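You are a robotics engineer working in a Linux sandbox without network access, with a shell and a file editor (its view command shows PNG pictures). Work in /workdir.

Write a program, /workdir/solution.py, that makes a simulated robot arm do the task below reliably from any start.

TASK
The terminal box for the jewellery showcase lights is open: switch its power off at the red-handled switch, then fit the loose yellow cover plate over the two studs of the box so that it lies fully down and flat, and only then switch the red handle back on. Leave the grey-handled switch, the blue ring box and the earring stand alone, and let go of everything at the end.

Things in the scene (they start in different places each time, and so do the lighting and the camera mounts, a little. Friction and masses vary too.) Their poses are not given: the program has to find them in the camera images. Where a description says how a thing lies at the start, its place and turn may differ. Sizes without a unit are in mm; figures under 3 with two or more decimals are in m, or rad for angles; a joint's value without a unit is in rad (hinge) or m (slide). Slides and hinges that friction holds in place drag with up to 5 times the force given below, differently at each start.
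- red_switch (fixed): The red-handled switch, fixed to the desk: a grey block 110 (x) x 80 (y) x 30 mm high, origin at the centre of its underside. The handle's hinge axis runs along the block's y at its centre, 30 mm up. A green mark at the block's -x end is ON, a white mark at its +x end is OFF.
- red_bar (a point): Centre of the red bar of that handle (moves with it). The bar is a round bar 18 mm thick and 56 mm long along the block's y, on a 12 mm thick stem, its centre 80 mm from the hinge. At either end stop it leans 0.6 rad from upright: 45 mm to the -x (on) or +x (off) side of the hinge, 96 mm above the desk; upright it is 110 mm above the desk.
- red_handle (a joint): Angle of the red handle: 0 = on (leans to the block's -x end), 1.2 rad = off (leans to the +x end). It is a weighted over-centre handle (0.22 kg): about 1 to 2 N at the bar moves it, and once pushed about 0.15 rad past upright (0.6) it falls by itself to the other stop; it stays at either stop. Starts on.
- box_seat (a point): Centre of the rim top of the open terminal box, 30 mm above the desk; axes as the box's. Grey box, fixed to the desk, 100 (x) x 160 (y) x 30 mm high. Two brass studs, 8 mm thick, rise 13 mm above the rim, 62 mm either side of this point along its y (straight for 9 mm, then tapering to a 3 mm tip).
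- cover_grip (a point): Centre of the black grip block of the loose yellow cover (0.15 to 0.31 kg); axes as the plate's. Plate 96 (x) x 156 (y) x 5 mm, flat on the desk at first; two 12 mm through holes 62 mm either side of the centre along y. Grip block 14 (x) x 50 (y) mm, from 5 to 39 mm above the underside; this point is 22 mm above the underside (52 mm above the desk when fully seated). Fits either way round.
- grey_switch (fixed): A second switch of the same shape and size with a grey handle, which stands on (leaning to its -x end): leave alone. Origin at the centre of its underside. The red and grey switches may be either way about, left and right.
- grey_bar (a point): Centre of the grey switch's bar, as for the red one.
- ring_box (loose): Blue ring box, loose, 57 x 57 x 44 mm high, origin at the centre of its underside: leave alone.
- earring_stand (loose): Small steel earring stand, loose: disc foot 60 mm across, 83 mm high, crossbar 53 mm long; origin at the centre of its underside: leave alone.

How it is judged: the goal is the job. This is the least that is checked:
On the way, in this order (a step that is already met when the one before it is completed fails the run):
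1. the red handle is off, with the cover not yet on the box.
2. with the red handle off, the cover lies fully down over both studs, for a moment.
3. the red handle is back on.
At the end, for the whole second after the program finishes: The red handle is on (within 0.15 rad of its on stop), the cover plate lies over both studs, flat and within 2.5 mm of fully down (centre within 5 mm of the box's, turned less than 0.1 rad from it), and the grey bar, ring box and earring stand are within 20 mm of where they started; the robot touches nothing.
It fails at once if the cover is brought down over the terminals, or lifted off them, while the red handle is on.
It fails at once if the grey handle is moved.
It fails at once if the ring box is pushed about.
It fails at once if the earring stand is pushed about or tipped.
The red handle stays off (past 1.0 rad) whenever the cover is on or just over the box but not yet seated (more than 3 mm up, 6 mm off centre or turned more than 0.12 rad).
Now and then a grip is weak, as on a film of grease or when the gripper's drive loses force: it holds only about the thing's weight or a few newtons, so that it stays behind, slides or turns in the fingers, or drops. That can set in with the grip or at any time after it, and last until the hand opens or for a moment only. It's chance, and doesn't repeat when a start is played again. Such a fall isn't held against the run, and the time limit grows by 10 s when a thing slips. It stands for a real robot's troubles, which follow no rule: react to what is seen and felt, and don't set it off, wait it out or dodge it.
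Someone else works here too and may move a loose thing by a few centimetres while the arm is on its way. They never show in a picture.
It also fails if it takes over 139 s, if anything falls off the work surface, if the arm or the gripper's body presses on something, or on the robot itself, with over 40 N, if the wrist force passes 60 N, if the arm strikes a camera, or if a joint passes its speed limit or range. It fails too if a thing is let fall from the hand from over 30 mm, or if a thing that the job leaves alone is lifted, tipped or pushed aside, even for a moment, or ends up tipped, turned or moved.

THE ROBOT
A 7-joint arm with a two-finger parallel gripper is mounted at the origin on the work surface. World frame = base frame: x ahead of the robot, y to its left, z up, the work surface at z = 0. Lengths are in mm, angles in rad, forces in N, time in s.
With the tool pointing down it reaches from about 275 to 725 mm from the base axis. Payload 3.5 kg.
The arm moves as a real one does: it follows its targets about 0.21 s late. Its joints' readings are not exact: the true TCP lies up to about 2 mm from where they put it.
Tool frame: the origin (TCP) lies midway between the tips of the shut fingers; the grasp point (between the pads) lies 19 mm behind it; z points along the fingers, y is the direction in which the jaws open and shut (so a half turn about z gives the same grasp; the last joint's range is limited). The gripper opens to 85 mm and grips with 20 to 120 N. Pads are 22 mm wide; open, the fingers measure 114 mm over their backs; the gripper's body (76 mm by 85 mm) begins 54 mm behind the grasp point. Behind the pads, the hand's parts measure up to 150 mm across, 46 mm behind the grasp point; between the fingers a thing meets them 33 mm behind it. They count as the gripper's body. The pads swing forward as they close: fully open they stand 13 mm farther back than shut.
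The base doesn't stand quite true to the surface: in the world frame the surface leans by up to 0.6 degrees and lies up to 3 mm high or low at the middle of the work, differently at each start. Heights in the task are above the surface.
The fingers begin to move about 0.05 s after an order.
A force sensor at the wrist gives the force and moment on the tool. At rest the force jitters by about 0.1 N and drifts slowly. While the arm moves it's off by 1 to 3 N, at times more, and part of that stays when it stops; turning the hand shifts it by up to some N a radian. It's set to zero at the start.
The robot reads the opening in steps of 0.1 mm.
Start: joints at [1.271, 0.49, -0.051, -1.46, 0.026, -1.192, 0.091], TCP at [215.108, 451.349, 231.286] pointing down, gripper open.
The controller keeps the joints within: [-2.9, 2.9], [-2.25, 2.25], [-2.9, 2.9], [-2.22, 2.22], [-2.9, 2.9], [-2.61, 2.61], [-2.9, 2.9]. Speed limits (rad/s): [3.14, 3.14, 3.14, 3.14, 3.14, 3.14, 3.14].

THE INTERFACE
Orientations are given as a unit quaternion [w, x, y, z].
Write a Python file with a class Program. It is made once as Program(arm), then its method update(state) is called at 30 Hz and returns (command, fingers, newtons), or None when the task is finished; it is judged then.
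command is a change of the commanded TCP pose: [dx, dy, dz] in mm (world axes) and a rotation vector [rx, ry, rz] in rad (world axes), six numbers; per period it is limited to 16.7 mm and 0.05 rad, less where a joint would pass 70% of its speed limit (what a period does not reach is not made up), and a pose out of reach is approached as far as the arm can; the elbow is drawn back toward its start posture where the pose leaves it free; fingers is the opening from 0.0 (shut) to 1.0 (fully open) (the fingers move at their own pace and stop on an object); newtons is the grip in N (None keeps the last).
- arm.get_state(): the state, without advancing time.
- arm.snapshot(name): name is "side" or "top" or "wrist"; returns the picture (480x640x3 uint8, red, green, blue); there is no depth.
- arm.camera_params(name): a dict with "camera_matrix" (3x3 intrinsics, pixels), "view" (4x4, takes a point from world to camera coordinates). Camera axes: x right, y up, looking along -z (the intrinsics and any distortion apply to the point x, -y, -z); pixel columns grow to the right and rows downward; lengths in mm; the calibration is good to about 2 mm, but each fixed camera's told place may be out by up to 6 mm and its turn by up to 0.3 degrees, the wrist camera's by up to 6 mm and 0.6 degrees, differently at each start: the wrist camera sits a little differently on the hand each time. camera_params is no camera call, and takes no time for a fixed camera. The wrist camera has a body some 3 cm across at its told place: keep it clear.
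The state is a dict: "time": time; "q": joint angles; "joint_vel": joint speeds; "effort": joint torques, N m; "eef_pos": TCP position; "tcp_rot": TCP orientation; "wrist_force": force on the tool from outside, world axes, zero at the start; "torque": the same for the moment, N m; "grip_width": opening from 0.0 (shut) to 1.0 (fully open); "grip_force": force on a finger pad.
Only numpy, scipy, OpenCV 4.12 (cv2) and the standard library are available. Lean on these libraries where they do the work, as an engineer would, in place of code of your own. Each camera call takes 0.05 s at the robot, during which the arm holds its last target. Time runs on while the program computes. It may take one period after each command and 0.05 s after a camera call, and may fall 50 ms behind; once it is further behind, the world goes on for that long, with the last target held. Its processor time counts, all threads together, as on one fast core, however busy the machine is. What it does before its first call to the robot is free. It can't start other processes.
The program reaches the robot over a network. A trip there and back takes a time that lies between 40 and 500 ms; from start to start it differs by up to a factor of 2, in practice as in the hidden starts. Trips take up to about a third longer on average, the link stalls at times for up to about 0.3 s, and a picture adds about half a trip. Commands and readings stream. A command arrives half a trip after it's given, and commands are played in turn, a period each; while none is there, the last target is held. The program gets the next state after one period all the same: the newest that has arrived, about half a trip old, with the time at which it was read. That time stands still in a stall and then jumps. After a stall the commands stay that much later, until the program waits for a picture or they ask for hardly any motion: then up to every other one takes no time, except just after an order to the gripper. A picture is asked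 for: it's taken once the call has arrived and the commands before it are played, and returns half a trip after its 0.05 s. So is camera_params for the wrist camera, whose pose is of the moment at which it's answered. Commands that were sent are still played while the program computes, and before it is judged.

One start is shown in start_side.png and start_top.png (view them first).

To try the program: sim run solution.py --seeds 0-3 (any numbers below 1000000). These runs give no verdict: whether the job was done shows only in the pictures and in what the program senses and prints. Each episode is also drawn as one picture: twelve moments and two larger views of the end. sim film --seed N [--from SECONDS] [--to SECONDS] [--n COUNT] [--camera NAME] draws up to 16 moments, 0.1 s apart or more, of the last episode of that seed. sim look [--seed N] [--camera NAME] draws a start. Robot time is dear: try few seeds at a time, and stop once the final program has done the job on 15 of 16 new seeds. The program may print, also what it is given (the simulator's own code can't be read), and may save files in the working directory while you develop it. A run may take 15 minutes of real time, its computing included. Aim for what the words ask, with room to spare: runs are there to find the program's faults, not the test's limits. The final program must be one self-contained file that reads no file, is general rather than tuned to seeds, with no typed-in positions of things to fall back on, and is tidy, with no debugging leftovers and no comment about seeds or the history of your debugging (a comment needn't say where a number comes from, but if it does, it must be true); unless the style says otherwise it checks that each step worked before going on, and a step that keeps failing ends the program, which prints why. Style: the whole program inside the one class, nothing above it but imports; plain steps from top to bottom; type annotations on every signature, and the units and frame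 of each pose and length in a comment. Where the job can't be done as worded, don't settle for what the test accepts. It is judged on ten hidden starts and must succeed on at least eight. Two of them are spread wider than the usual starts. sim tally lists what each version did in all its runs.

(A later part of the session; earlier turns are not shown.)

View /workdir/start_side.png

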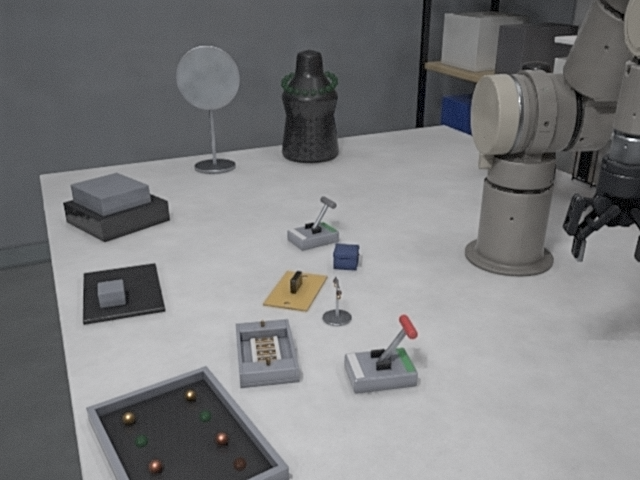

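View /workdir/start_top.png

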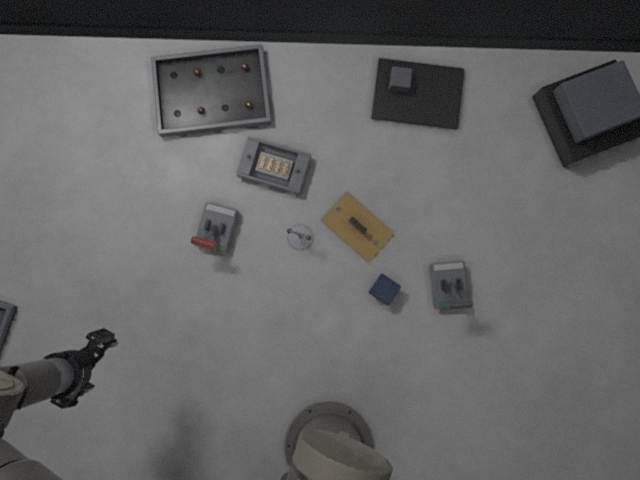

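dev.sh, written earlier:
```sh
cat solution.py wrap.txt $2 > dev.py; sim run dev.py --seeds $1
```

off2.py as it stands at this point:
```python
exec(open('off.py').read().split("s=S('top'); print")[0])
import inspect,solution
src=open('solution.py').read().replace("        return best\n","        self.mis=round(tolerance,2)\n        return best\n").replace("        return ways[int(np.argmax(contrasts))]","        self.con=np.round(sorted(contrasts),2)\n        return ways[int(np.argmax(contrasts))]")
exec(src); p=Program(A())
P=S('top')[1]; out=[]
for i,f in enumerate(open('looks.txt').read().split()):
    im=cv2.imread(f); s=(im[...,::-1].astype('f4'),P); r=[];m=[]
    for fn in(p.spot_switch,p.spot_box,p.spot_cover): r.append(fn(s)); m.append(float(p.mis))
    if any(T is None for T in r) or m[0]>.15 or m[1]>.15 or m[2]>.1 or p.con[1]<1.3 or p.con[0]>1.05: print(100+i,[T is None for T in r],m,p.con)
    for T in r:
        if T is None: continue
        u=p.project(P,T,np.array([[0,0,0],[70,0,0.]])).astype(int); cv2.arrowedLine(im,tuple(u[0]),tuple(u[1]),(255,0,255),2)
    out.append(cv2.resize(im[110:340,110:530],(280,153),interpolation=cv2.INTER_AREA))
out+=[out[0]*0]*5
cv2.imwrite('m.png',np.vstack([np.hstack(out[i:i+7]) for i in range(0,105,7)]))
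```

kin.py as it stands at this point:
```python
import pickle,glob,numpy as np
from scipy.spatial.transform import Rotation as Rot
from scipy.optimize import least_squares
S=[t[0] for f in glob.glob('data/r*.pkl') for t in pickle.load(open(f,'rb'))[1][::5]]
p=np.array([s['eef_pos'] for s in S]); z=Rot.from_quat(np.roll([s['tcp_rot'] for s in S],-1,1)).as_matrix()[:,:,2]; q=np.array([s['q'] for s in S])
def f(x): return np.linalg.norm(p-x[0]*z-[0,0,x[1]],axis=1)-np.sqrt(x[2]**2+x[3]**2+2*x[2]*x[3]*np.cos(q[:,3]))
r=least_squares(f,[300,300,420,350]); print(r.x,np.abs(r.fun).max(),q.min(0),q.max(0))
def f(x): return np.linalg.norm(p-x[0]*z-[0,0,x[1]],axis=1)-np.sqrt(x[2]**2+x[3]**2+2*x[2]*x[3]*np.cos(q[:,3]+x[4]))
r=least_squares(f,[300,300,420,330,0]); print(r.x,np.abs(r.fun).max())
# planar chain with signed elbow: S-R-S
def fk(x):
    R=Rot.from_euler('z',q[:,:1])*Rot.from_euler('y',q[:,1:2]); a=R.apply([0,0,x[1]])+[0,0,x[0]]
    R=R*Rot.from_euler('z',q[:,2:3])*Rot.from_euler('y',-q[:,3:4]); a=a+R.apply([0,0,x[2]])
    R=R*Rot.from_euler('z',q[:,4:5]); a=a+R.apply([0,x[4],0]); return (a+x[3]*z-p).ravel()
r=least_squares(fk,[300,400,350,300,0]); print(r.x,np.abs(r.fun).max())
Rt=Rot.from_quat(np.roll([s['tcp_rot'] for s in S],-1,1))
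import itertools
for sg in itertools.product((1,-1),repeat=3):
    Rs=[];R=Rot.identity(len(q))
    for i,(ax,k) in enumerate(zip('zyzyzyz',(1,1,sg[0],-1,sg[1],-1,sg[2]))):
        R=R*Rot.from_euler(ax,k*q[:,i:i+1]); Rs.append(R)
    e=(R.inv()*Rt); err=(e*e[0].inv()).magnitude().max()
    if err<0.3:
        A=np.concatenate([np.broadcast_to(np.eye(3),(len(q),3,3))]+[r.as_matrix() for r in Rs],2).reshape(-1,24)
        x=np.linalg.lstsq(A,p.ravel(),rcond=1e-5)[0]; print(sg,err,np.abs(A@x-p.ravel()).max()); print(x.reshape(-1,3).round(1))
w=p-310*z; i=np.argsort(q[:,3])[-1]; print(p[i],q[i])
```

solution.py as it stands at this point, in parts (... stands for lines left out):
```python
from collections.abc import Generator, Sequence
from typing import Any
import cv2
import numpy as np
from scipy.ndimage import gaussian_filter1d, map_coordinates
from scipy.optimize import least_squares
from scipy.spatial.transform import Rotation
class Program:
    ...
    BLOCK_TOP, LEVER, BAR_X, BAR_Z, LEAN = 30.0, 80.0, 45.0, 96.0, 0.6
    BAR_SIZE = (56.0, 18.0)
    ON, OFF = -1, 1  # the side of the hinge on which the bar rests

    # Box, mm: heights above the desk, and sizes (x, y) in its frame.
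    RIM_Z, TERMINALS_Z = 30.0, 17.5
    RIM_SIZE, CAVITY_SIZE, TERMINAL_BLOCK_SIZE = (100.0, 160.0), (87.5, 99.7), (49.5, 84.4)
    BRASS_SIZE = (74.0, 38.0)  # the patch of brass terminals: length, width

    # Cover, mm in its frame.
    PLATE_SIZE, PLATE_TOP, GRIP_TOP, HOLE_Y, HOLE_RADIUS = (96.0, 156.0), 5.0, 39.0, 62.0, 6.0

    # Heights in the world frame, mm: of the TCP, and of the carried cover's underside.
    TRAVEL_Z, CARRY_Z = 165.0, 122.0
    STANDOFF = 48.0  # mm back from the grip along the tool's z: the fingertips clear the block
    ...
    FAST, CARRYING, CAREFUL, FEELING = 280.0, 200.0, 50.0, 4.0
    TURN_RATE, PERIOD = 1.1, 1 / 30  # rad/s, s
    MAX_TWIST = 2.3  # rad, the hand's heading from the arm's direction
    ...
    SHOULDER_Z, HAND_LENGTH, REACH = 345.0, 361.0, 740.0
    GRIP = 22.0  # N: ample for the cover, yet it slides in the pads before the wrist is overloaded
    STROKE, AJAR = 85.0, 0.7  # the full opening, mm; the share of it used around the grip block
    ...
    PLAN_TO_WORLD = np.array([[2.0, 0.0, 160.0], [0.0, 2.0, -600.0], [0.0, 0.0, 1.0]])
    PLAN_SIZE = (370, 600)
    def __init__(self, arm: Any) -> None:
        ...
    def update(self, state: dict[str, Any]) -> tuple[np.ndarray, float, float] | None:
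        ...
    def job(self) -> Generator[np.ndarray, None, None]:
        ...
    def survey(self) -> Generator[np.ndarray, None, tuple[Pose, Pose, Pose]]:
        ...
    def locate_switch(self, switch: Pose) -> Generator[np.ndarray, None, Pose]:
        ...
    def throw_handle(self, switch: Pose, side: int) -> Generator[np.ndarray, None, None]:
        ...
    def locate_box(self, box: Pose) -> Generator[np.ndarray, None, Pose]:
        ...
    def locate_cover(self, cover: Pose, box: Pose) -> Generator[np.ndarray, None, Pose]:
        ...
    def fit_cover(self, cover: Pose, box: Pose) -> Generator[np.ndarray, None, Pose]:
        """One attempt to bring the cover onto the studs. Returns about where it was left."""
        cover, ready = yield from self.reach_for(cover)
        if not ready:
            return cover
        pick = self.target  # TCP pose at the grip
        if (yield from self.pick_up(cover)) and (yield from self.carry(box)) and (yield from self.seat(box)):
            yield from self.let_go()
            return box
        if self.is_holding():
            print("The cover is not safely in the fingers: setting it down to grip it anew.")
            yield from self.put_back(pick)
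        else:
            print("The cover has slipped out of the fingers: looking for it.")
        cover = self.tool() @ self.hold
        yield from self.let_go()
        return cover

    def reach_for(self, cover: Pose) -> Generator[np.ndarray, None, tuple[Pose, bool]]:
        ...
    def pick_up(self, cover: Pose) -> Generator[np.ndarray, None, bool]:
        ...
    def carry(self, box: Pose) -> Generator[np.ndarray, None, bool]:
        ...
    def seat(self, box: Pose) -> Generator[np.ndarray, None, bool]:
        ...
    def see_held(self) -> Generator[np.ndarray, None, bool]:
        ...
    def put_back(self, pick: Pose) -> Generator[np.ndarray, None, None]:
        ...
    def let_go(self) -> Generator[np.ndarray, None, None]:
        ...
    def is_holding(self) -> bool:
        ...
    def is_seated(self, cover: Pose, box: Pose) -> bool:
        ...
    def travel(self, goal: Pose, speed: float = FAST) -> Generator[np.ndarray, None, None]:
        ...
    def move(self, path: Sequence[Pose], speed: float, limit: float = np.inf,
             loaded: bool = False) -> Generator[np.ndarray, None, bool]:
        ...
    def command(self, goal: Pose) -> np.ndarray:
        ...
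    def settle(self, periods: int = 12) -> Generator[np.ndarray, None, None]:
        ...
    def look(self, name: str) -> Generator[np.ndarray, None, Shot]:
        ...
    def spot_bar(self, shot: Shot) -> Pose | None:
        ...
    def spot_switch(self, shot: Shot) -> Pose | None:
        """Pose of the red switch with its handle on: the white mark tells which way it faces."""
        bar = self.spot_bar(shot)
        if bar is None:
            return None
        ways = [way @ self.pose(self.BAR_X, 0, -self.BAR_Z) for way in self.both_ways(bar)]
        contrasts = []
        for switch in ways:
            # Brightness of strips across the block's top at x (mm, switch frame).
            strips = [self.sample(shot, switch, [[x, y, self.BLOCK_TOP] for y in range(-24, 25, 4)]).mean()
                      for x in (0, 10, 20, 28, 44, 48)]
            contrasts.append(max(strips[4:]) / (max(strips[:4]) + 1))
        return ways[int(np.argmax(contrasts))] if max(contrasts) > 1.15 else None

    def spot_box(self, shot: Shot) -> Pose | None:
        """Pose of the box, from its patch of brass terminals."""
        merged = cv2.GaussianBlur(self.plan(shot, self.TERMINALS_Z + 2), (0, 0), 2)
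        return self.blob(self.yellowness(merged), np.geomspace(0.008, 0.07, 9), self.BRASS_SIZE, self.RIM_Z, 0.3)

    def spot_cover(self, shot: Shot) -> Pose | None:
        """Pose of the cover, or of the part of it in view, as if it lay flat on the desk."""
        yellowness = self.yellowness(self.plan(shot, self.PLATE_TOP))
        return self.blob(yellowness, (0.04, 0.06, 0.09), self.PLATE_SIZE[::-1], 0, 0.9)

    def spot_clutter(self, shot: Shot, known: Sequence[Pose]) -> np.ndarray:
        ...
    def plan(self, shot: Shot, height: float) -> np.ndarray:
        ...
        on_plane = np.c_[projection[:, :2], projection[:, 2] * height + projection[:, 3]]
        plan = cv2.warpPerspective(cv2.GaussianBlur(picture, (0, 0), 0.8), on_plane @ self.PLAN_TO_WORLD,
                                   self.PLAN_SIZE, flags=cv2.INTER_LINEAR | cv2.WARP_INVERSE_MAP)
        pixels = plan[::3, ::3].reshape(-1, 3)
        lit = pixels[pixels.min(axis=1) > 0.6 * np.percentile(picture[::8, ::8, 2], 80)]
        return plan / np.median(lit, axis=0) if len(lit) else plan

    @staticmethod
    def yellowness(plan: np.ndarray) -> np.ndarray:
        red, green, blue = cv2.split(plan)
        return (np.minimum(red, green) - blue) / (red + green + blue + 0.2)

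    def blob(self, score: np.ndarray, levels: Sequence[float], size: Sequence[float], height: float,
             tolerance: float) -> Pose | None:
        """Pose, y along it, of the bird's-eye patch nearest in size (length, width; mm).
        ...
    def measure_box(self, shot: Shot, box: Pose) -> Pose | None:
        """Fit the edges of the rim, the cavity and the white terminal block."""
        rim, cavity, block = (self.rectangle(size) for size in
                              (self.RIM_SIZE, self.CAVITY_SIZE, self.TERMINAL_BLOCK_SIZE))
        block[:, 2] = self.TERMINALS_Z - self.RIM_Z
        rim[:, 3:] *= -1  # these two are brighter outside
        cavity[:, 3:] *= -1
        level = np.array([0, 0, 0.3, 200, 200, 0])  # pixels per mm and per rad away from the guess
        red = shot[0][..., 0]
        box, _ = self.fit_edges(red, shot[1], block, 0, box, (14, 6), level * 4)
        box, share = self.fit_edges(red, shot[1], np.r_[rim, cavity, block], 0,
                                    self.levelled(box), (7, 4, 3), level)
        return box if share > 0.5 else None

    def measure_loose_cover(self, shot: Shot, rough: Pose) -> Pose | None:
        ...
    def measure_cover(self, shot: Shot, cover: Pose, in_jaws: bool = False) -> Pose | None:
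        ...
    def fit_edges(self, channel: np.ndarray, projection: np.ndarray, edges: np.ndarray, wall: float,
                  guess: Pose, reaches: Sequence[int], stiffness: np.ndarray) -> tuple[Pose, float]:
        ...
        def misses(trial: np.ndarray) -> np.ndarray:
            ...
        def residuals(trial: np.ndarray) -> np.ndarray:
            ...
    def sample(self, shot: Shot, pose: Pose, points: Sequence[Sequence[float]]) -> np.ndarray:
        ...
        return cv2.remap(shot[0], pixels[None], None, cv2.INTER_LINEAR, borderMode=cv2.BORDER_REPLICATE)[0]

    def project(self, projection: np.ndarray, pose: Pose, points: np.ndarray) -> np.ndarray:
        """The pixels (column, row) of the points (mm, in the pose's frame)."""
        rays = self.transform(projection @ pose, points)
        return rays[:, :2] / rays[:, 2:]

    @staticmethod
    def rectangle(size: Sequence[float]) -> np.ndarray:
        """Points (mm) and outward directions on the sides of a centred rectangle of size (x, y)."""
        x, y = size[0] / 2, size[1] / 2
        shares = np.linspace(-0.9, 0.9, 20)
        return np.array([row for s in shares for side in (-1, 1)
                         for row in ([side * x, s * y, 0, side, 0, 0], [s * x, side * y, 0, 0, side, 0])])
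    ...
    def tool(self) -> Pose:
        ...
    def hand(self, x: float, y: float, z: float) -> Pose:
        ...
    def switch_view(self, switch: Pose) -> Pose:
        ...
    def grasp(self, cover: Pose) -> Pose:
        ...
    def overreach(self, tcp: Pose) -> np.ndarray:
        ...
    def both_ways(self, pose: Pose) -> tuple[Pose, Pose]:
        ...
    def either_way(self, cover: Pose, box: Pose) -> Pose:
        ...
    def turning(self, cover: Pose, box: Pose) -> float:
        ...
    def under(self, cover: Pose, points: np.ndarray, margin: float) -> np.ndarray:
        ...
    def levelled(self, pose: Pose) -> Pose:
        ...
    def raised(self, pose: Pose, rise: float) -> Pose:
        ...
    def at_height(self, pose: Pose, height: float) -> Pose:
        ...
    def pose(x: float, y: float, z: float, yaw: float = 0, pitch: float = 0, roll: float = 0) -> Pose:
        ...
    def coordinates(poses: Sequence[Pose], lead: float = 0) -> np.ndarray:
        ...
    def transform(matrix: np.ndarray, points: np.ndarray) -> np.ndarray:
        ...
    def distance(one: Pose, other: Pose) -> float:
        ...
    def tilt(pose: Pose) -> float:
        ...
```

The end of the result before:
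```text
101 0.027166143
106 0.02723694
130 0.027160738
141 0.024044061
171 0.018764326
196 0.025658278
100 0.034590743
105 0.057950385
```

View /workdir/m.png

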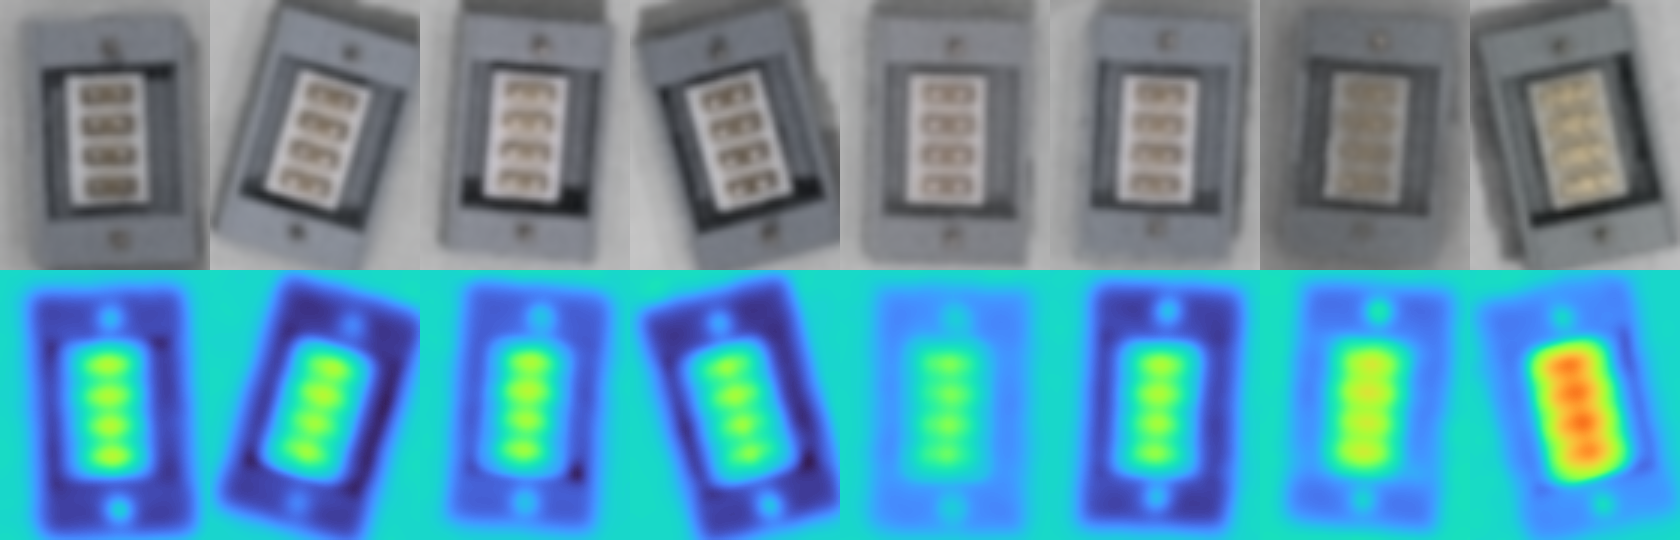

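```bash
cd /workdir; python3 - <<'E'
s=open('solution.py').read()
def R(a,b):
    global s
    assert s.count(a)==1,a
    s=s.replace(a,b)
def B(a,b,new):
    global s
    i=s.index(a); j=s.index(b,i); s=s[:i]+new+s[j:]
B('        """Pose of the box, from its patch','    def spot_cover','''        """Pose of the open box, by matching a drawing of it at every turn."""
        red, _, blue = cv2.split(self.plan(shot, self.TERMINALS_Z))
        features = cv2.merge([red, 3 * (red - blue)])  # brightness and warmth
        half = 32  # pixels
        x, y = np.meshgrid(*2 * [np.arange(-half, half + 1) * self.PLAN_TO_WORLD[0, 0]])  # mm, world axes
        best, box = 0.55, None
        for yaw in np.linspace(0, np.pi, 30, endpoint=False):
            across, along = np.abs(x * np.cos(yaw) + y * np.sin(yaw)), np.abs(y * np.cos(yaw) - x * np.sin(yaw))
            drawing = np.full((*x.shape, 2), (0.85, 0.0), np.float32)
            for (width, length), look in ((self.RIM_SIZE, (0.65, -0.2)), (self.CAVITY_SIZE, (0.4, -0.15)),
                                          (self.TERMINAL_BLOCK_SIZE, (1.0, 0.1)), (self.BRASS_SIZE, (0.9, 0.4))):
                drawing[(across < width / 2) & (along < length / 2)] = look
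            _, match, _, corner = cv2.minMaxLoc(cv2.matchTemplate(features, drawing, cv2.TM_CCOEFF_NORMED))
            if match > best:
                centre = self.PLAN_TO_WORLD @ [corner[0] + half, corner[1] + half, 1]
                best, box = match, self.pose(centre[0], centre[1], self.RIM_Z, yaw)
        return box

''')
R("""    BRASS_SIZE = (74.0, 38.0)  # the patch of brass terminals: length, width""","""    BRASS_SIZE = (34.0, 72.0)  # the patch of brass terminals""")
R("""        yellowness = self.yellowness(self.plan(shot, self.PLATE_TOP))
""","""        red, green, blue = cv2.split(self.plan(shot, self.PLATE_TOP))
        yellowness = (np.minimum(red, green) - blue) / (red + green + blue + 0.2)
""")
B("    @staticmethod\n    def yellowness","    def blob(","")
R("if max(contrasts) > 1.15 else None","if max(contrasts) > 1.1 else None")
open('solution.py','w').write(s)
E
cat > off2.py <<'E'
exec(open('off.py').read().split("s=S('top'); print")[0])
import glob
cv2.setNumThreads(1)
src=open('solution.py').read().replace("        return box\n\n    def spot_cover","        self.mis=round(best,2)\n        return box\n\n    def spot_cover").replace("best, box = 0.55","best, box = 0.0")
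exec(src); p=Program(A())
P=S('top')[1]; out=[];M=[];N=[];t=time.process_time()
for i,f in enumerate(open('looks.txt').read().split()):
    im=cv2.imread(f); s=(im[...,::-1].astype('f4'),P); T=p.spot_box(s); M.append(p.mis)
    u=p.project(P,T,np.array([[0,0,0],[0,62,0.],[0,-62,0]])).astype(int)
    if i%4==0:
        j=s[0].copy(); j[u[0,1]-25:u[0,1]+25,u[0,0]-38:u[0,0]+38]=np.median(j,(0,1)); p.spot_box((j,P)); N.append(p.mis)
    for k in u: cv2.circle(im,tuple(k),1,(255,0,255),-1)
    out.append(cv2.resize(im[u[0,1]-32:u[0,1]+32,u[0,0]-45:u[0,0]+45],None,fx=1.5,fy=1.5))
print(np.sort(M)[:10],np.sort(N)[-5:],(time.process_time()-t)/125)
cv2.imwrite('m.png',np.vstack([np.hstack(out[i:i+10]) for i in range(0,100,10)]))
for f in glob.glob('data/r*.pkl'):
    log,_,V,K=pickle.load(open(f,'rb')); p.wrist_view=V
    for d in log[2:8]:
        p.state=d['s']
        if abs(d['s']['eef_pos'][2]-100)<4:
            s=(d['im'].astype('f4'),d['P']); b=p.spot_box(s); print(p.mis,c(b),c(p.measure_box(s,b)))
    print('   sw',c(p.spot_switch((log[0]['im'].astype('f4'),log[0]['P']))),c(p.spot_switch((log[1]['im'].astype('f4'),log[1]['P']))))
E
python3 off2.py
```

View /workdir/m.png

```text
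[0.78 0.78 0.78 0.79 0.8  0.8  0.81 0.81 0.81 0.81] [0.44 0.45 0.45 0.45 0.45] 0.516311007536
0.73 [ 676. -186.   30.    0.    0.    0.] [ 676.81 -187.93   24.99   -2.14   -0.14    0.3 ]
   sw [417.91 384.29  -0.   -20.67   0.     0.  ] [420.96 379.73   0.   -19.22   0.     0.  ]
0.72 [ 614. -268.   30. -186.    0.    0.] [ 613.86 -270.27   32.94 -187.74    0.09   -0.36]
   sw [437.74 404.09   0.     0.44   0.     0.  ] [438.6  404.23   0.     0.78   0.     0.  ]
0.7 [ 540. -138.   30.    0.    0.    0.] [ 540.32 -138.44   31.78   -2.1    -0.38   -0.05]
   sw [466.61 387.56   0.    34.35   0.     0.  ] [466.76 386.78   0.    31.52   0.     0.  ]
0.76 [554. 140.  30. 174.   0.   0.] [553.67 138.12  31.27 174.59  -0.05   0.06]
   sw [503.06 332.72   0.    38.67   0.     0.  ] [503.01 322.17   0.    38.01   0.     0.  ]
0.71 [652. 200.  30.   6.   0.   0.] [651.42 201.02  28.53   3.07   0.01  -0.03]
   sw [ 419.58 -403.88    0.    -44.4     0.      0.  ] [ 420.79 -398.95    0.    -43.11    0.      0.  ]
0.73 [584. 188.  30. 162.   0.   0.] [584.27 186.67  30.45 163.4   -0.07   0.59]
   sw [415.13 250.48   0.    22.22   0.     0.  ] [411.14 241.24   0.    20.48   0.     0.  ]
0.72 [604. 266.  30.   0.   0.   0.] [603.64 265.79  26.95  -1.77  -0.05   0.16]
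   sw [ 515.13 -306.84    0.    -31.5     0.      0.  ] [ 519.94 -306.89    0.    -30.39    0.      0.  ]
0.75 [656. 216.  30. 162.   0.   0.] [656.03 217.96  36.85 163.62  -0.06  -0.12]
   sw [ 481.27 -217.71    0.     24.67    0.      0.  ] [ 481.47 -221.11    0.     23.96    0.      0.  ]
0.69 [576. 166.  30.   0.   0.   0.] [576.62 164.43  32.52  -2.21  -0.07   0.09]
   sw [ 429.88 -317.72    0.    -15.8     0.      0.  ] [ 419.66 -318.77    0.    -14.87    0.      0.  ]
0.75 [ 644. -154.   30. -192.    0.    0.] [ 643.84 -153.51   31.6  -190.85    0.1    -0.18]
   sw [ 440.49 -273.76    0.     13.22    0.      0.  ] [ 437.97 -273.7     0.     11.72    0.      0.  ]
```

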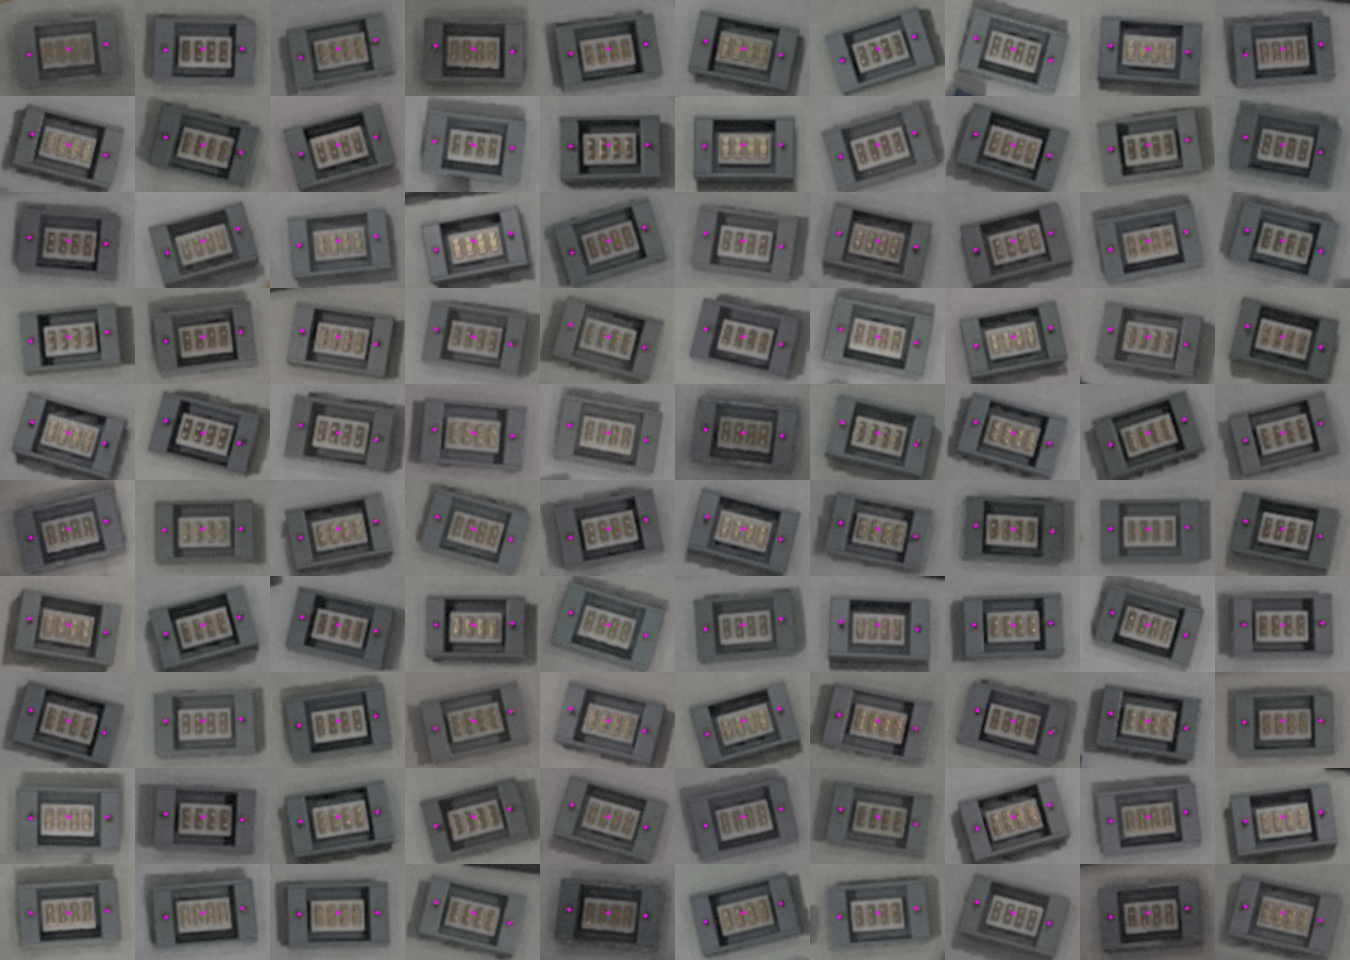

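```bash
cd /workdir; python3 - <<'E'
s=open('solution.py').read()
def R(a,b):
    global s
    assert s.count(a)==1,a
    s=s.replace(a,b)
R("""            _, match, _, corner = cv2.minMaxLoc(cv2.matchTemplate(features, drawing, cv2.TM_CCOEFF_NORMED))
""","""            matches = cv2.matchTemplate(features, drawing, cv2.TM_CCOEFF_NORMED)
            _, match, _, corner = cv2.minMaxLoc(matches, in_picture)
""")
R("""        best, box = 0.55, None
""","""        in_picture = np.uint8(red[half:-half, half:-half] > 0)
        best, box = 0.5, None
""")
open('solution.py','w').write(s)
E
bash dev.sh 4 askew2.txt; bash dev.sh 2 askew2.txt; cat solution.py; awk 'length>120' solution.py
```

```text
seed 4: ran (90.25 s, 1.33 s of it while the program computed)
  peaks (forces smoothed over 0.04 s; joint_speed as a share of its limit): {'wrist_N': 18.51, 'joint_speed': 0.4}
  printed:
    id 12690
    21.5 thrown 1 [ 519.6 -307.3  -30.6] bar [45.7  1.8] F 2.6
    25.2 box [603.6 265.8  26.8 178.3   0.1  -0.1] 0.8
    28.5 cover [ 682.9  -17.2   -2.  -124.6   -0.2   -0.1] 0.97
    30.3 cover [ 682.3  -15.9   -2.6 -124.4   -0.4   -0.2] 0.93
    35.2 held [  0.4   0.9  14.7  89.7   0.  179.7] 0.96 grip 25 [ 0.7  2.3 -2.4]
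    38.0 INJECT askew (np.float64(-22.0), 8, 16, 0.1)
    The cover has slipped out of the fingers: looking for it.
    45.3 cover [710.8 257.   -2.7 177.3   1.3   0.1] 0.99
    47.4 cover [709.3 256.1  -3.7 177.3  -0.    0.2] 0.95
    52.3 held [   0.4    1.2   15.3   89.7   -0.  -179. ] 0.98 grip 22 [ 2.4  2.  -2.2]
    55.0 held [   0.4    1.2   15.5   89.7    0.  -179.2] 1.0 grip 22 [ 2.2  2.1 -1.9]
    66.2   STOPPED move 4.0 [-2.9 -0.3 11.7] [605.7 266.   44.1] w 13.5
    67.2 held [   0.3    1.    15.5   89.7    0.  -179.4] 0.93 grip 24 [-1.   2.1 16.6]
    67.2 seated? True [-1.2 -0.3  1.8] [-0.2  0.1  0.1]
    70.3 cover [605.8 266.5  29.1 178.4  -0.4   0. ] 0.9
    70.3 seated? True [-2.2 -0.8  2.3] [ 0.1 -0.5  0.2]
    88.0 thrown -1 [ 519.6 -307.3  -30.6] bar [-45.    0.6] F 3.6
    Done: the cover is seated and the power is back on.
    maxF 18.4 at 66.4 max|q7| 2.19
seed 4 drawn, picture: /workdir/pics/film_17_4.png
1 run
seed 2: ran (76.1 s, 1.21 s of it while the program computed)
  peaks (forces smoothed over 0.04 s; joint_speed as a share of its limit): {'wrist_N': 7.1, 'joint_speed': 0.43}; upsets: ['cover was moved 19 mm at 20.1 s']
  printed:
    id 13028
    13.9 thrown 1 [ 419.5 -318.9  -15. ] bar [44.4  1.6] F 3.1
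    17.5 box [576.7 164.6  32.3 177.8   0.1  -0.1] 0.78
    21.1 cover [ 644.  -220.3   -1.6 -108.6   -0.1    0.1] 0.98
    23.1 cover [ 643.2 -219.3   -2.2 -108.6   -0.2    0.1] 1.0
    28.2 held [  0.2   1.5  11.8  90.1   0.  180. ] 1.0 grip 25 [-1.  -0.6 -2.5]
    31.4 INJECT askew (np.float64(-22.0), 8, 16, 0.1)
    The cover has slipped out of the fingers: looking for it.
    39.0 cover [687.2 154.2   1.2 179.4   0.1  -0.6] 1.0
    41.2 cover [687.2 155.6   0.8 179.4  -0.1  -0.5] 0.97
    46.3 held [  0.9   1.6  11.4  90.2   0.  179.3] 0.98 grip 25 [-1.4  0.2 -2.4]
    49.2 held [  0.9   1.5  11.5  90.2   0.  179.1] 1.0 grip 25 [-1.5  0.6 -2.1]
    61.2 held [  0.7   1.6  11.4  90.2   0.  178.8] 0.93 grip 26 [-1.7 -0.8  4.3]
    61.2 seated? True [-0.3 -0.1 -0.4] [-0.3  0.   0. ]
    64.4 cover [576.7 164.9  32.3 177.7   0.2  -0.3] 0.91
    64.4 seated? True [ 0.  -0.3  0. ] [-0.3  0.  -0.1]
    73.8 thrown -1 [ 419.5 -318.9  -15. ] bar [-45.   1.] F 3.0
    Done: the cover is seated and the power is back on.
    maxF 7.7 at 45.1 max|q7| 2.06
seed 2 drawn, picture: /workdir/pics/film_18_2.png
1 run
from collections.abc import Generator, Sequence
from typing import Any

import cv2
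import numpy as np
from scipy.ndimage import gaussian_filter1d, map_coordinates
from scipy.optimize import least_squares
from scipy.spatial.transform import Rotation


class Program:
    """Switch the power off, fit the cover on the terminal box, switch the power on.

    Lengths are in mm, angles in rad, forces in N. A pose is a 4x4 matrix, in the world
    frame unless its comment names another. The frames of things, all with z up:
      switch: centre of the block's underside, +x toward OFF;
      box:    centre of the rim top, y along the studs;
      cover:  centre of the plate's underside, y along the holes (seated: cover = box).
    A step is a generator that yields one arm command per period.
    """

    Pose = np.ndarray
    Shot = tuple[np.ndarray, np.ndarray]  # RGB picture, 3x4 projection (world mm to pixels)

    # Switch, mm in its frame; the lean is in rad from upright.
    BLOCK_TOP, LEVER, BAR_X, BAR_Z, LEAN = 30.0, 80.0, 45.0, 96.0, 0.6
    BAR_SIZE = (56.0, 18.0)
    ON, OFF = -1, 1  # the side of the hinge on which the bar rests

    # Box, mm: heights above the desk, and sizes (x, y) in its frame.
    RIM_Z, TERMINALS_Z = 30.0, 17.5
    RIM_SIZE, CAVITY_SIZE, TERMINAL_BLOCK_SIZE = (100.0, 160.0), (87.5, 99.7), (49.5, 84.4)
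    BRASS_SIZE = (34.0, 72.0)  # the patch of brass terminals

    # Cover, mm in its frame.
    PLATE_SIZE, PLATE_TOP, GRIP_TOP, HOLE_Y, HOLE_RADIUS = (96.0, 156.0), 5.0, 39.0, 62.0, 6.0

    # Heights in the world frame, mm: of the TCP, and of the carried cover's underside.
    TRAVEL_Z, CARRY_Z = 165.0, 122.0
    STANDOFF = 48.0  # mm back from the grip along the tool's z: the fingertips clear the block
    # Speeds, mm/s. The last is slow enough to stop on a touch in spite of the link's delay.
    FAST, CARRYING, CAREFUL, FEELING = 280.0, 200.0, 50.0, 4.0
    TURN_RATE, PERIOD = 1.1, 1 / 30  # rad/s, s
    MAX_TWIST = 2.3  # rad, the hand's heading from the arm's direction
    # Arm, mm: the shoulder's height, from wrist to TCP, and from shoulder to wrist at most.
    SHOULDER_Z, HAND_LENGTH, REACH = 345.0, 361.0, 740.0
    GRIP = 22.0  # N: ample for the cover, yet it slides in the pads before the wrist is overloaded
    STROKE, AJAR = 85.0, 0.7  # the full opening, mm; the share of it used around the grip block

    # Bird's-eye pictures: pixel (column, row, 1) to world (x, y, 1) in mm, and their size.
    PLAN_TO_WORLD = np.array([[2.0, 0.0, 160.0], [0.0, 2.0, -600.0], [0.0, 0.0, 1.0]])
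    PLAN_SIZE = (370, 600)

    def __init__(self, arm: Any) -> None:
        self.arm = arm
        camera = arm.camera_params("wrist")
        self.state = arm.get_state()
        self.home = self.tool()  # TCP pose that is clear of the top camera's view
        self.target = self.tool()  # TCP pose that has been commanded so far
        self.wrist_matrix = camera["camera_matrix"]
        self.wrist_view = camera["view"] @ self.tool()  # tool frame to camera frame
        # Cover pose in the tool frame when gripped: fingertips 14 mm above its underside.
        self.hold = self.pose(0, 0, 14, np.pi / 2) @ np.diag([1.0, -1.0, -1.0, 1.0])
        self.held = self.hold.copy()  # cover pose in the tool frame as last seen there
        self.clutter = np.empty((0, 2))  # world (x, y), mm: outlines not to carry over
        self.felt = np.zeros(3)  # force that stopped the last move, N, world axes
        self.fingers = 1.0
        self.steps = self.job()

    def update(self, state: dict[str, Any]) -> tuple[np.ndarray, float, float] | None:
        self.state = state
        try:
            return next(self.steps), self.fingers, self.GRIP
        except StopIteration:
            print("Done: the cover is seated and the power is back on.")
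        except RuntimeError as reason:
            print(f"Stopped: {reason}.")
        return None

    # ------------------------------------------------------------------ the job

    def job(self) -> Generator[np.ndarray, None, None]:
        switch, box, cover = yield from self.survey()
        switch = yield from self.locate_switch(switch)
        yield from self.throw_handle(switch, self.OFF)
        box = yield from self.locate_box(box)
        cover = yield from self.locate_cover(cover, box)
        attempts = 0
        while not self.is_seated(cover, box):
            attempts += 1
            if attempts > 5:
                raise RuntimeError("the cover is not seated after five attempts; power left off")
            cover = yield from self.fit_cover(cover, box)
            cover = yield from self.locate_cover(cover, box)
        yield from self.throw_handle(switch, self.ON)
        self.fingers = 1.0
        yield from self.settle()

    def survey(self) -> Generator[np.ndarray, None, tuple[Pose, Pose, Pose]]:
        """Rough poses of the red switch, the box and the cover from the top camera."""
        for _ in range(3):
            shot = yield from self.look("top")
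            switch, box, cover = self.spot_switch(shot), self.spot_box(shot), self.spot_cover(shot)
            if switch is not None and box is not None and cover is not None:
                break
        else:
            raise RuntimeError("the top camera does not show the red switch, the box and the cover")
        self.clutter = self.spot_clutter(shot, [box, cover])
        # The cover fits either way round: take the way that turns the hand least.
        ways = self.both_ways(box)
        turns = [self.turning(self.either_way(cover, way), way) for way in ways]
        return switch, ways[int(np.argmin(turns))], cover

    def locate_switch(self, switch: Pose) -> Generator[np.ndarray, None, Pose]:
        """The red switch's pose from close by, while its handle is still on."""
        self.fingers = 0.0
        for _ in range(3):
            yield from self.travel(self.switch_view(switch))
            seen = self.spot_switch((yield from self.look("wrist")))
            if seen is not None:
                if self.distance(seen, switch) < 25 and seen[:3, 0] @ switch[:3, 0] > 0.9:
                    return seen
                switch = seen
        raise RuntimeError("the wrist camera does not find the red switch")

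    def throw_handle(self, switch: Pose, side: int) -> Generator[np.ndarray, None, None]:
        """Push the red bar over centre with shut fingers, and see that it has reached its stop."""
        self.fingers = 0.0
        slack = 4 if side == self.ON else 7  # mm; ON is compared with a picture of the same stop
        end = 0.41  # rad past upright
        for _ in range(4):
            # Fingertips in the switch frame, mm: 20 behind the bar's centre and somewhat below it.
            # They climb a little faster than its arc, for a flatter push jams the pads against it.
            leans = np.linspace(-self.LEAN, end, 12)
            xs = self.LEVER * np.sin(leans) - 20
            zs = self.LEVER * np.cos(leans) + self.BLOCK_TOP - np.interp(leans, (-self.LEAN, 0), (19, 11))
            xs, zs = np.r_[xs[0] - 16, xs], np.r_[zs[0] - 11, zs]  # with a run-up
            arc = [switch @ self.hand(side * x, 0, z) for x, z in zip(xs, zs)]
            yield from self.travel(self.at_height(arc[0], 125))
            yield from self.settle()
            if (yield from self.move(arc[:1], 1.5 * self.CAREFUL, limit=12)):
                yield from self.move(arc[1:], self.CAREFUL, limit=30)
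            clear = self.target @ self.pose(-8 * side, 0, -8)  # back and up; mm, tool frame
            yield from self.move([clear], self.CAREFUL)
            yield from self.travel(self.switch_view(switch))
            bar = self.spot_bar((yield from self.look("wrist")))
            if bar is None:
                continue
            short = self.BAR_X - side * (np.linalg.inv(switch) @ bar)[0, 3]  # mm along the switch's x
            if abs(short) < slack:
                return
            if 0 < short < 30:  # a stiff hinge stays where it is left: push that much farther
                end += (short - 1) / 100
        raise RuntimeError(f"the red handle does not go {'on' if side == self.ON else 'off'}")

    def locate_box(self, box: Pose) -> Generator[np.ndarray, None, Pose]:
        """The box's pose, seen with the hand turned as it will be when it sets the cover down.

        The held cover is measured by the same camera, so the error of its mount cancels.
        """
        self.fingers = 1.0
        for height in (100, 115, 130):  # TCP, mm, world frame
            yield from self.travel(self.at_height(self.grasp(box), height))
            shot = yield from self.look("wrist")
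            rough = self.spot_box(shot)
            if rough is None:
                continue
            box = rough if rough[:3, 1] @ box[:3, 1] > 0 else self.both_ways(rough)[1]
            seen = self.measure_box(shot, box)
            if seen is not None:
                # A rim seen high or low is due to the desk or to the camera's mount: split it.
                self.hold[2, 3] -= (seen[2, 3] - self.RIM_Z) / 2
                return seen
        raise RuntimeError("the wrist camera does not find the terminal box")

    def locate_cover(self, cover: Pose, box: Pose) -> Generator[np.ndarray, None, Pose]:
        """The pose of the loose cover, flat or askew, searched for from where it should be."""
        self.fingers = 1.0
        for rise in (0, 0, 25, 50, 0):  # mm above the travelling height
            cover = self.either_way(self.levelled(cover), box)
            yield from self.travel(self.at_height(self.grasp(cover), self.TRAVEL_Z + rise))
            shot = yield from self.look("wrist")
            rough = self.spot_cover(shot)
            if rough is None:
                yield from self.travel(self.home)
                rough = self.spot_cover((yield from self.look("top")))
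            elif (seen := self.measure_loose_cover(shot, rough)) is not None:
                return self.either_way(seen, box)
            if rough is not None:
                cover = rough
        raise RuntimeError("the cover is not to be found lying with its grip block up")

    def fit_cover(self, cover: Pose, box: Pose) -> Generator[np.ndarray, None, Pose]:
        """One attempt to bring the cover onto the studs. Returns about where it was left."""
        cover, ready = yield from self.reach_for(cover)
        if not ready:
            return cover
        pick = self.target  # TCP pose at the grip
        if (yield from self.pick_up(cover)) and (yield from self.carry(box)) and (yield from self.seat(box)):
            yield from self.let_go()
            return box
        if self.is_holding():
            print("The cover is not safely in the fingers: setting it down to grip it anew.")
            yield from self.put_back(pick)
        else:
            print("The cover has slipped out of the fingers: looking for it.")
        cover = self.tool() @ self.hold
        yield from self.let_go()
        return cover

    def reach_for(self, cover: Pose) -> Generator[np.ndarray, None, tuple[Pose, bool]]:
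        """Bring the fingers around the grip block, after a last look in case it was moved.

        Returns the cover's pose, and whether the fingers got there.
        """
        self.fingers = self.AJAR
        yield from self.travel(self.grasp(cover) @ self.pose(0, 0, -self.STANDOFF))
        seen = self.measure_cover((yield from self.look("wrist")), cover)
        if seen is None or self.distance(seen, cover) > 12:  # mm
            print("The cover is no longer where it was seen: looking for it.")
            return cover, False
        grasp = self.grasp(seen)
        if self.overreach(grasp).any():
            raise RuntimeError("the cover lies out of reach")
        lined_up = grasp @ self.pose(0, 0, -35)  # mm, tool frame
        return seen, (yield from self.move([lined_up, grasp], self.CAREFUL, limit=10))

    def pick_up(self, cover: Pose) -> Generator[np.ndarray, None, bool]:
        """Grip the cover, lift it 20 mm, and see that it has come along."""
        yield from self.settle()
< truncated lines 280-477 >
...t in view, as if it lay flat on the desk."""
        red, green, blue = cv2.split(self.plan(shot, self.PLATE_TOP))
        yellowness = (np.minimum(red, green) - blue) / (red + green + blue + 0.2)
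        return self.blob(yellowness, (0.04, 0.06, 0.09), self.PLATE_SIZE[::-1], 0, 0.9)

    def spot_clutter(self, shot: Shot, known: Sequence[Pose]) -> np.ndarray:
        """World (x, y) in mm of the outlines within reach, other than those of the known things."""
        grey = cv2.GaussianBlur(self.plan(shot, self.RIM_Z).mean(axis=2), (0, 0), 1)
        rows, columns = np.nonzero(cv2.Canny(cv2.convertScaleAbs(grey, alpha=128), 35, 60))
        points = (np.c_[columns, rows, np.ones(len(rows))] @ self.PLAN_TO_WORLD.T)[:, :2]
        for pose in known:
            points = points[~self.under(pose, points, 28)]
        return points[np.linalg.norm(points, axis=1) < 725]

    def plan(self, shot: Shot, height: float) -> np.ndarray:
        """Bird's-eye picture of the plane at the height (mm, world), scaled so that the desk is 1."""
        picture, projection = shot
        on_plane = np.c_[projection[:, :2], projection[:, 2] * height + projection[:, 3]]
        plan = cv2.warpPerspective(cv2.GaussianBlur(picture, (0, 0), 0.8), on_plane @ self.PLAN_TO_WORLD,
                                   self.PLAN_SIZE, flags=cv2.INTER_LINEAR | cv2.WARP_INVERSE_MAP)
        pixels = plan[::3, ::3].reshape(-1, 3)
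        lit = pixels[pixels.min(axis=1) > 0.6 * np.percentile(picture[::8, ::8, 2], 80)]
        return plan / np.median(lit, axis=0) if len(lit) else plan

    def blob(self, score: np.ndarray, levels: Sequence[float], size: Sequence[float], height: float,
             tolerance: float) -> Pose | None:
        """Pose, y along it, of the bird's-eye patch nearest in size (length, width; mm).

        The tolerance is on the logarithm of the sizes' ratio; the height (mm, world) is passed on.
        """
        best = None
        for level in levels:
            for outline in cv2.findContours(np.uint8(score > level), cv2.RETR_EXTERNAL, cv2.CHAIN_APPROX_SIMPLE)[0]:
                m = cv2.moments(cv2.convexHull(outline))
                if m["m00"] < 30:
                    continue
                spreads, axes = np.linalg.eigh(np.array([[m["mu20"], m["mu11"]], [m["mu11"], m["mu02"]]]) / m["m00"])
                sides = (np.sqrt(12 * spreads[::-1]) + 1) * self.PLAN_TO_WORLD[0, 0]
                x, y, _ = self.PLAN_TO_WORLD @ [m["m10"] / m["m00"], m["m01"] / m["m00"], 1]
                misfit = np.linalg.norm(np.log(sides / size))
                if misfit < tolerance and 220 < np.hypot(x, y) < 820:  # mm from the base axis
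                    tolerance, best = misfit, self.pose(x, y, height, np.arctan2(axes[1, 0], axes[0, 0]))
        return best

    # ------------------------------------------------------------------ fine vision

    def measure_box(self, shot: Shot, box: Pose) -> Pose | None:
        """Fit the edges of the rim, the cavity and the white terminal block."""
        rim, cavity, block = (self.rectangle(size) for size in
                              (self.RIM_SIZE, self.CAVITY_SIZE, self.TERMINAL_BLOCK_SIZE))
        block[:, 2] = self.TERMINALS_Z - self.RIM_Z
        rim[:, 3:] *= -1  # these two are brighter outside
        cavity[:, 3:] *= -1
        level = np.array([0, 0, 0.3, 200, 200, 0])  # pixels per mm and per rad away from the guess
        red = shot[0][..., 0]
        box, _ = self.fit_edges(red, shot[1], block, 0, box, (14, 6), level * 4)
        box, share = self.fit_edges(red, shot[1], np.r_[rim, cavity, block], 0,
                                    self.levelled(box), (7, 4, 3), level)
        return box if share > 0.5 else None

    def measure_loose_cover(self, shot: Shot, rough: Pose) -> Pose | None:
        """The cover's pose from a flat guess; it may lean on something."""
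        for pitch, roll in ((0, 0), (0.3, 0), (-0.3, 0), (0, 0.25), (0, -0.25)):  # rad
            seen = self.measure_cover(shot, rough @ self.pose(0, 0, 20 * bool(pitch or roll), 0, pitch, roll))
            if seen is not None and self.tilt(seen) < 0.7:
                return seen
        return None

    def measure_cover(self, shot: Shot, cover: Pose, in_jaws: bool = False) -> Pose | None:
        """Fit the edges of the yellow plate and its holes, and check for the black grip block."""
        picture, projection = shot
        yellow = picture @ np.float32([0.5, 0.5, -1])
        turns = np.linspace(0, 2 * np.pi, 10, endpoint=False)
        ring = np.c_[np.cos(turns), np.sin(turns), 0 * turns]
        holes = [np.c_[self.HOLE_RADIUS * ring + [0, y, 0], -ring] for y in (-self.HOLE_Y, self.HOLE_Y)]
        outline = self.rectangle(self.PLATE_SIZE)
        edges = np.vstack([outline, *holes])
        outline[:, 2] = edges[:, 2] = self.PLATE_TOP
        # Pixels per mm and per rad away from the guess: the jaws keep the plate from rolling.
        steady = np.array([0, 0, 0, 2, 400 if in_jaws else 2, 0])
        cover, _ = self.fit_edges(yellow, projection, outline, self.PLATE_TOP, cover, (60, 30, 12), 5 * steady)
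        cover, share = self.fit_edges(yellow, projection, edges, self.PLATE_TOP, cover, (6, 3), steady)
        # Colours on the top of the grip block and on the plate; mm, cover frame.
        block = self.sample(shot, cover, [[0, y, self.GRIP_TOP] for y in (8, 12, 16)]).mean(axis=0)
        plate = self.sample(shot, cover, [[x, 50, self.PLATE_TOP] for x in (-30, 30)]).mean(axis=0)
        return cover if share > 0.7 and block[0] - block[2] < (plate[0] - plate[2]) / 2 else None

    def fit_edges(self, channel: np.ndarray, projection: np.ndarray, edges: np.ndarray, wall: float,
                  guess: Pose, reaches: Sequence[int], stiffness: np.ndarray) -> tuple[Pose, float]:
        """Refine a thing's pose by moving its edges onto the steps in a wrist picture's channel.

        Each row of edges is a point (mm) and a direction toward the darker side, in the thing's
        frame. Where the wall below an edge faces the camera, the step is at its foot, that many
        mm lower. Each round searches its reach (pixels); the stiffness draws the six coordinates
        toward the guess. Returns the pose and the share of the edges in view that agree with it.
        """
        eye = np.linalg.inv(self.wrist_view)[:3, 3]  # camera, mm, tool frame
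        change = np.zeros(6)  # mm and rad, in the frame of the guess

        def misses(trial: np.ndarray) -> np.ndarray:
            pixels = self.project(projection, guess @ self.pose(*trial[[0, 1, 2, 5, 4, 3]]), points[found])
            return np.sum((pixels - steps[found]) * normals[found], axis=1)

        def residuals(trial: np.ndarray) -> np.ndarray:
            return np.r_[reach / 6 * np.arcsinh(misses(trial) / (reach / 6)), stiffness * trial]

        for reach in reaches:
            pose = guess @ self.pose(*change[[0, 1, 2, 5, 4, 3]])
            in_tool = np.linalg.inv(self.tool()) @ pose
            points, outward = edges[:, :3].copy(), edges[:, 3:]
            sight = self.transform(in_tool, points) - eye
            points[np.sum(sight * (outward @ in_tool[:3, :3].T), axis=1) < 0, 2] -= wall
            pixels = self.project(projection, pose, points)
            # In view: inside the picture, and ahead of the fingers or in the gap between them.
            at_tips = eye - sight * eye[2] / sight[:, 2:]  # mm, tool frame
            gap = self.state["grip_width"] * self.STROKE / 2 - 10
            in_view = (at_tips[:, 0] > 18) | (np.abs(at_tips[:, 1]) < gap)
            in_view &= np.all((pixels > 4) & (pixels < np.array(channel.shape[::-1]) - 5), axis=1)
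            along = self.project(projection, pose, points + np.cross(outward, [0, 0, 1])) - pixels
            normals = np.c_[along[:, 1], -along[:, 0]] / np.linalg.norm(along, axis=1, keepdims=True)
            offsets = np.arange(-reach, reach + 0.1, 0.25)
            lines = pixels[:, None] + offsets[:, None] * normals[:, None]
            profiles = sum(map_coordinates(channel, (lines + shift * normals[:, None, ::-1] * [1, -1]).T[::-1],
                                           order=1, mode="nearest").T for shift in (-2, -1, 0, 1, 2)) / 5
            falls = -4 * gaussian_filter1d(profiles, 4, axis=1, order=1, mode="nearest")  # per pixel
            steps = lines[np.arange(len(lines)), falls.argmax(axis=1)]
            found = in_view & (falls.max(axis=1) > 2)
            if found.sum() < 0.3 * len(edges):
                return guess, 0.0
            change = least_squares(residuals, change, x_scale=[1, 1, 1, 0.01, 0.01, 0.01], max_nfev=15).x
        return guess @ self.pose(*change[[0, 1, 2, 5, 4, 3]]), np.sum(np.abs(misses(change)) < 1.2) / in_view.sum()

    def sample(self, shot: Shot, pose: Pose, points: Sequence[Sequence[float]]) -> np.ndarray:
        """The colours at the points (mm, in the pose's frame)."""
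        pixels = self.project(shot[1], pose, np.array(points, dtype=float)).astype(np.float32)
        return cv2.remap(shot[0], pixels[None], None, cv2.INTER_LINEAR, borderMode=cv2.BORDER_REPLICATE)[0]

    def project(self, projection: np.ndarray, pose: Pose, points: np.ndarray) -> np.ndarray:
        """The pixels (column, row) of the points (mm, in the pose's frame)."""
        rays = self.transform(projection @ pose, points)
        return rays[:, :2] / rays[:, 2:]

    @staticmethod
    def rectangle(size: Sequence[float]) -> np.ndarray:
        """Points (mm) and outward directions on the sides of a centred rectangle of size (x, y)."""
        x, y = size[0] / 2, size[1] / 2
        shares = np.linspace(-0.9, 0.9, 20)
        return np.array([row for s in shares for side in (-1, 1)
                         for row in ([side * x, s * y, 0, side, 0, 0], [s * x, side * y, 0, 0, side, 0])])

    # ------------------------------------------------------------------ geometry

    def tool(self) -> Pose:
        """The TCP's pose as last read."""
        pose = self.pose(*self.state["eef_pos"])
        pose[:3, :3] = Rotation.from_quat(np.roll(self.state["tcp_rot"], -1)).as_matrix()
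        return pose

    def hand(self, x: float, y: float, z: float) -> Pose:
        """TCP pose at the point (mm), pointing down, with the camera toward +x of the same frame."""
        return self.pose(x, y, z, roll=np.pi)

    def switch_view(self, switch: Pose) -> Pose:
        """TCP pose from which the wrist camera sees the bar at both stops."""
        return switch @ self.hand(-35, 0, 185)

    def grasp(self, cover: Pose) -> Pose:
        """TCP pose that grips the cover: square to it, or leaning toward the base to gain reach."""
        if self.tilt(cover) < 0.04:  # rad, within the noise of measuring
            cover = self.levelled(cover)
        block = cover @ self.pose(0, 0, 25)  # the middle of the grip block; mm, cover frame
        axis = np.array([block[1, 3], -block[0, 3], 0]) / np.linalg.norm(block[:2, 3])  # world
        for lean in np.linspace(0, 0.4, 21):  # rad
            leaning = self.raised(block, 35 * np.tan(lean))  # keeps the lower finger off the plate
            leaning[:3, :3] = Rotation.from_rotvec(lean * axis).as_matrix() @ block[:3, :3]
            grasp = leaning @ self.pose(0, 0, -25) @ np.linalg.inv(self.hold)
            if not self.overreach(grasp @ self.pose(0, 0, -self.STANDOFF)).any():
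                break
        return grasp

    def overreach(self, tcp: Pose) -> np.ndarray:
        """How far (world x, y; mm) the TCP pose lies beyond the arm's reach; zero if within."""
        wrist = (tcp @ self.pose(0, 0, -self.HAND_LENGTH))[:3, 3]
        radius = np.sqrt(self.REACH ** 2 - (wrist[2] - self.SHOULDER_Z) ** 2)
        return wrist[:2] * max(0.0, 1 - radius / np.linalg.norm(wrist[:2]))

    def both_ways(self, pose: Pose) -> tuple[Pose, Pose]:
        return pose, pose @ self.pose(0, 0, 0, np.pi)

    def either_way(self, cover: Pose, box: Pose) -> Pose:
        """Of the cover's two equal poses, the one that is brought to the box with less turning."""
        ways = self.both_ways(cover)
        return ways[int(np.argmin([self.turning(way, box) for way in ways]))]

    def turning(self, cover: Pose, box: Pose) -> float:
        """The hand's turn (rad) from cover to box, with a penalty near the last joint's limits."""
        knots = self.coordinates([cover, box], np.pi / 2)
        twists = np.abs(knots[:, 3] + np.pi / 2 - np.arctan2(knots[:, 1], knots[:, 0]))
        return abs(knots[1, 3] - knots[0, 3]) + 0.1 * twists.sum() + 10 * np.sum(twists > self.MAX_TWIST)

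    def under(self, cover: Pose, points: np.ndarray, margin: float) -> np.ndarray:
        """Which world points (x, y; mm) lie within the margin (mm) of a level cover's outline."""
        local = (points - cover[:2, 3]) @ cover[:2, :2]
        return np.all(np.abs(local) < np.array(self.PLATE_SIZE) / 2 + margin, axis=1)

    def levelled(self, pose: Pose) -> Pose:
        return self.pose(*pose[:3, 3], np.arctan2(-pose[0, 1], pose[1, 1]))

    def raised(self, pose: Pose, rise: float) -> Pose:
        """The pose moved up by the rise (mm, world)."""
        return self.pose(0, 0, rise) @ pose

    def at_height(self, pose: Pose, height: float) -> Pose:
        """The pose moved straight up or down to the height (mm, world)."""
        return self.raised(pose, height - pose[2, 3])

    @staticmethod
    def pose(x: float, y: float, z: float, yaw: float = 0, pitch: float = 0, roll: float = 0) -> Pose:
        """Pose from a position (mm) and turns (rad) about z, then the new y, then the new x."""
        pose = np.eye(4)
        pose[:3, :3] = Rotation.from_euler("ZYX", [yaw, pitch, roll]).as_matrix()
        pose[:3, 3] = x, y, z
        return pose

    @staticmethod
    def coordinates(poses: Sequence[Pose], lead: float = 0) -> np.ndarray:
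        """Rows of x, y, z (mm, world), yaw, pitch, roll (rad) of the poses.

        The hand's heading, yaw + lead, is kept within half a turn of the arm's direction,
        so that interpolating between rows never winds the last joint through its limit.
        """
        stack = np.array(poses)
        rows = np.c_[stack[:, :3, 3], Rotation.from_matrix(stack[:, :3, :3]).as_euler("ZYX")]
        centre = np.arctan2(rows[:, 1], rows[:, 0]) - lead
        rows[:, 3] = centre + (rows[:, 3] - centre + np.pi) % (2 * np.pi) - np.pi
        return rows

    @staticmethod
    def transform(matrix: np.ndarray, points: np.ndarray) -> np.ndarray:
        return points @ matrix[:3, :3].T + matrix[:3, 3]

    @staticmethod
    def distance(one: Pose, other: Pose) -> float:
        """The distance (mm) between two poses in the same frame."""
        return float(np.linalg.norm(one[:3, 3] - other[:3, 3]))

    @staticmethod
    def tilt(pose: Pose) -> float:
        """The angle (rad) between the pose's z axis and that of the frame it is given in."""
        return float(np.arccos(np.clip(pose[2, 2], -1, 1)))
```

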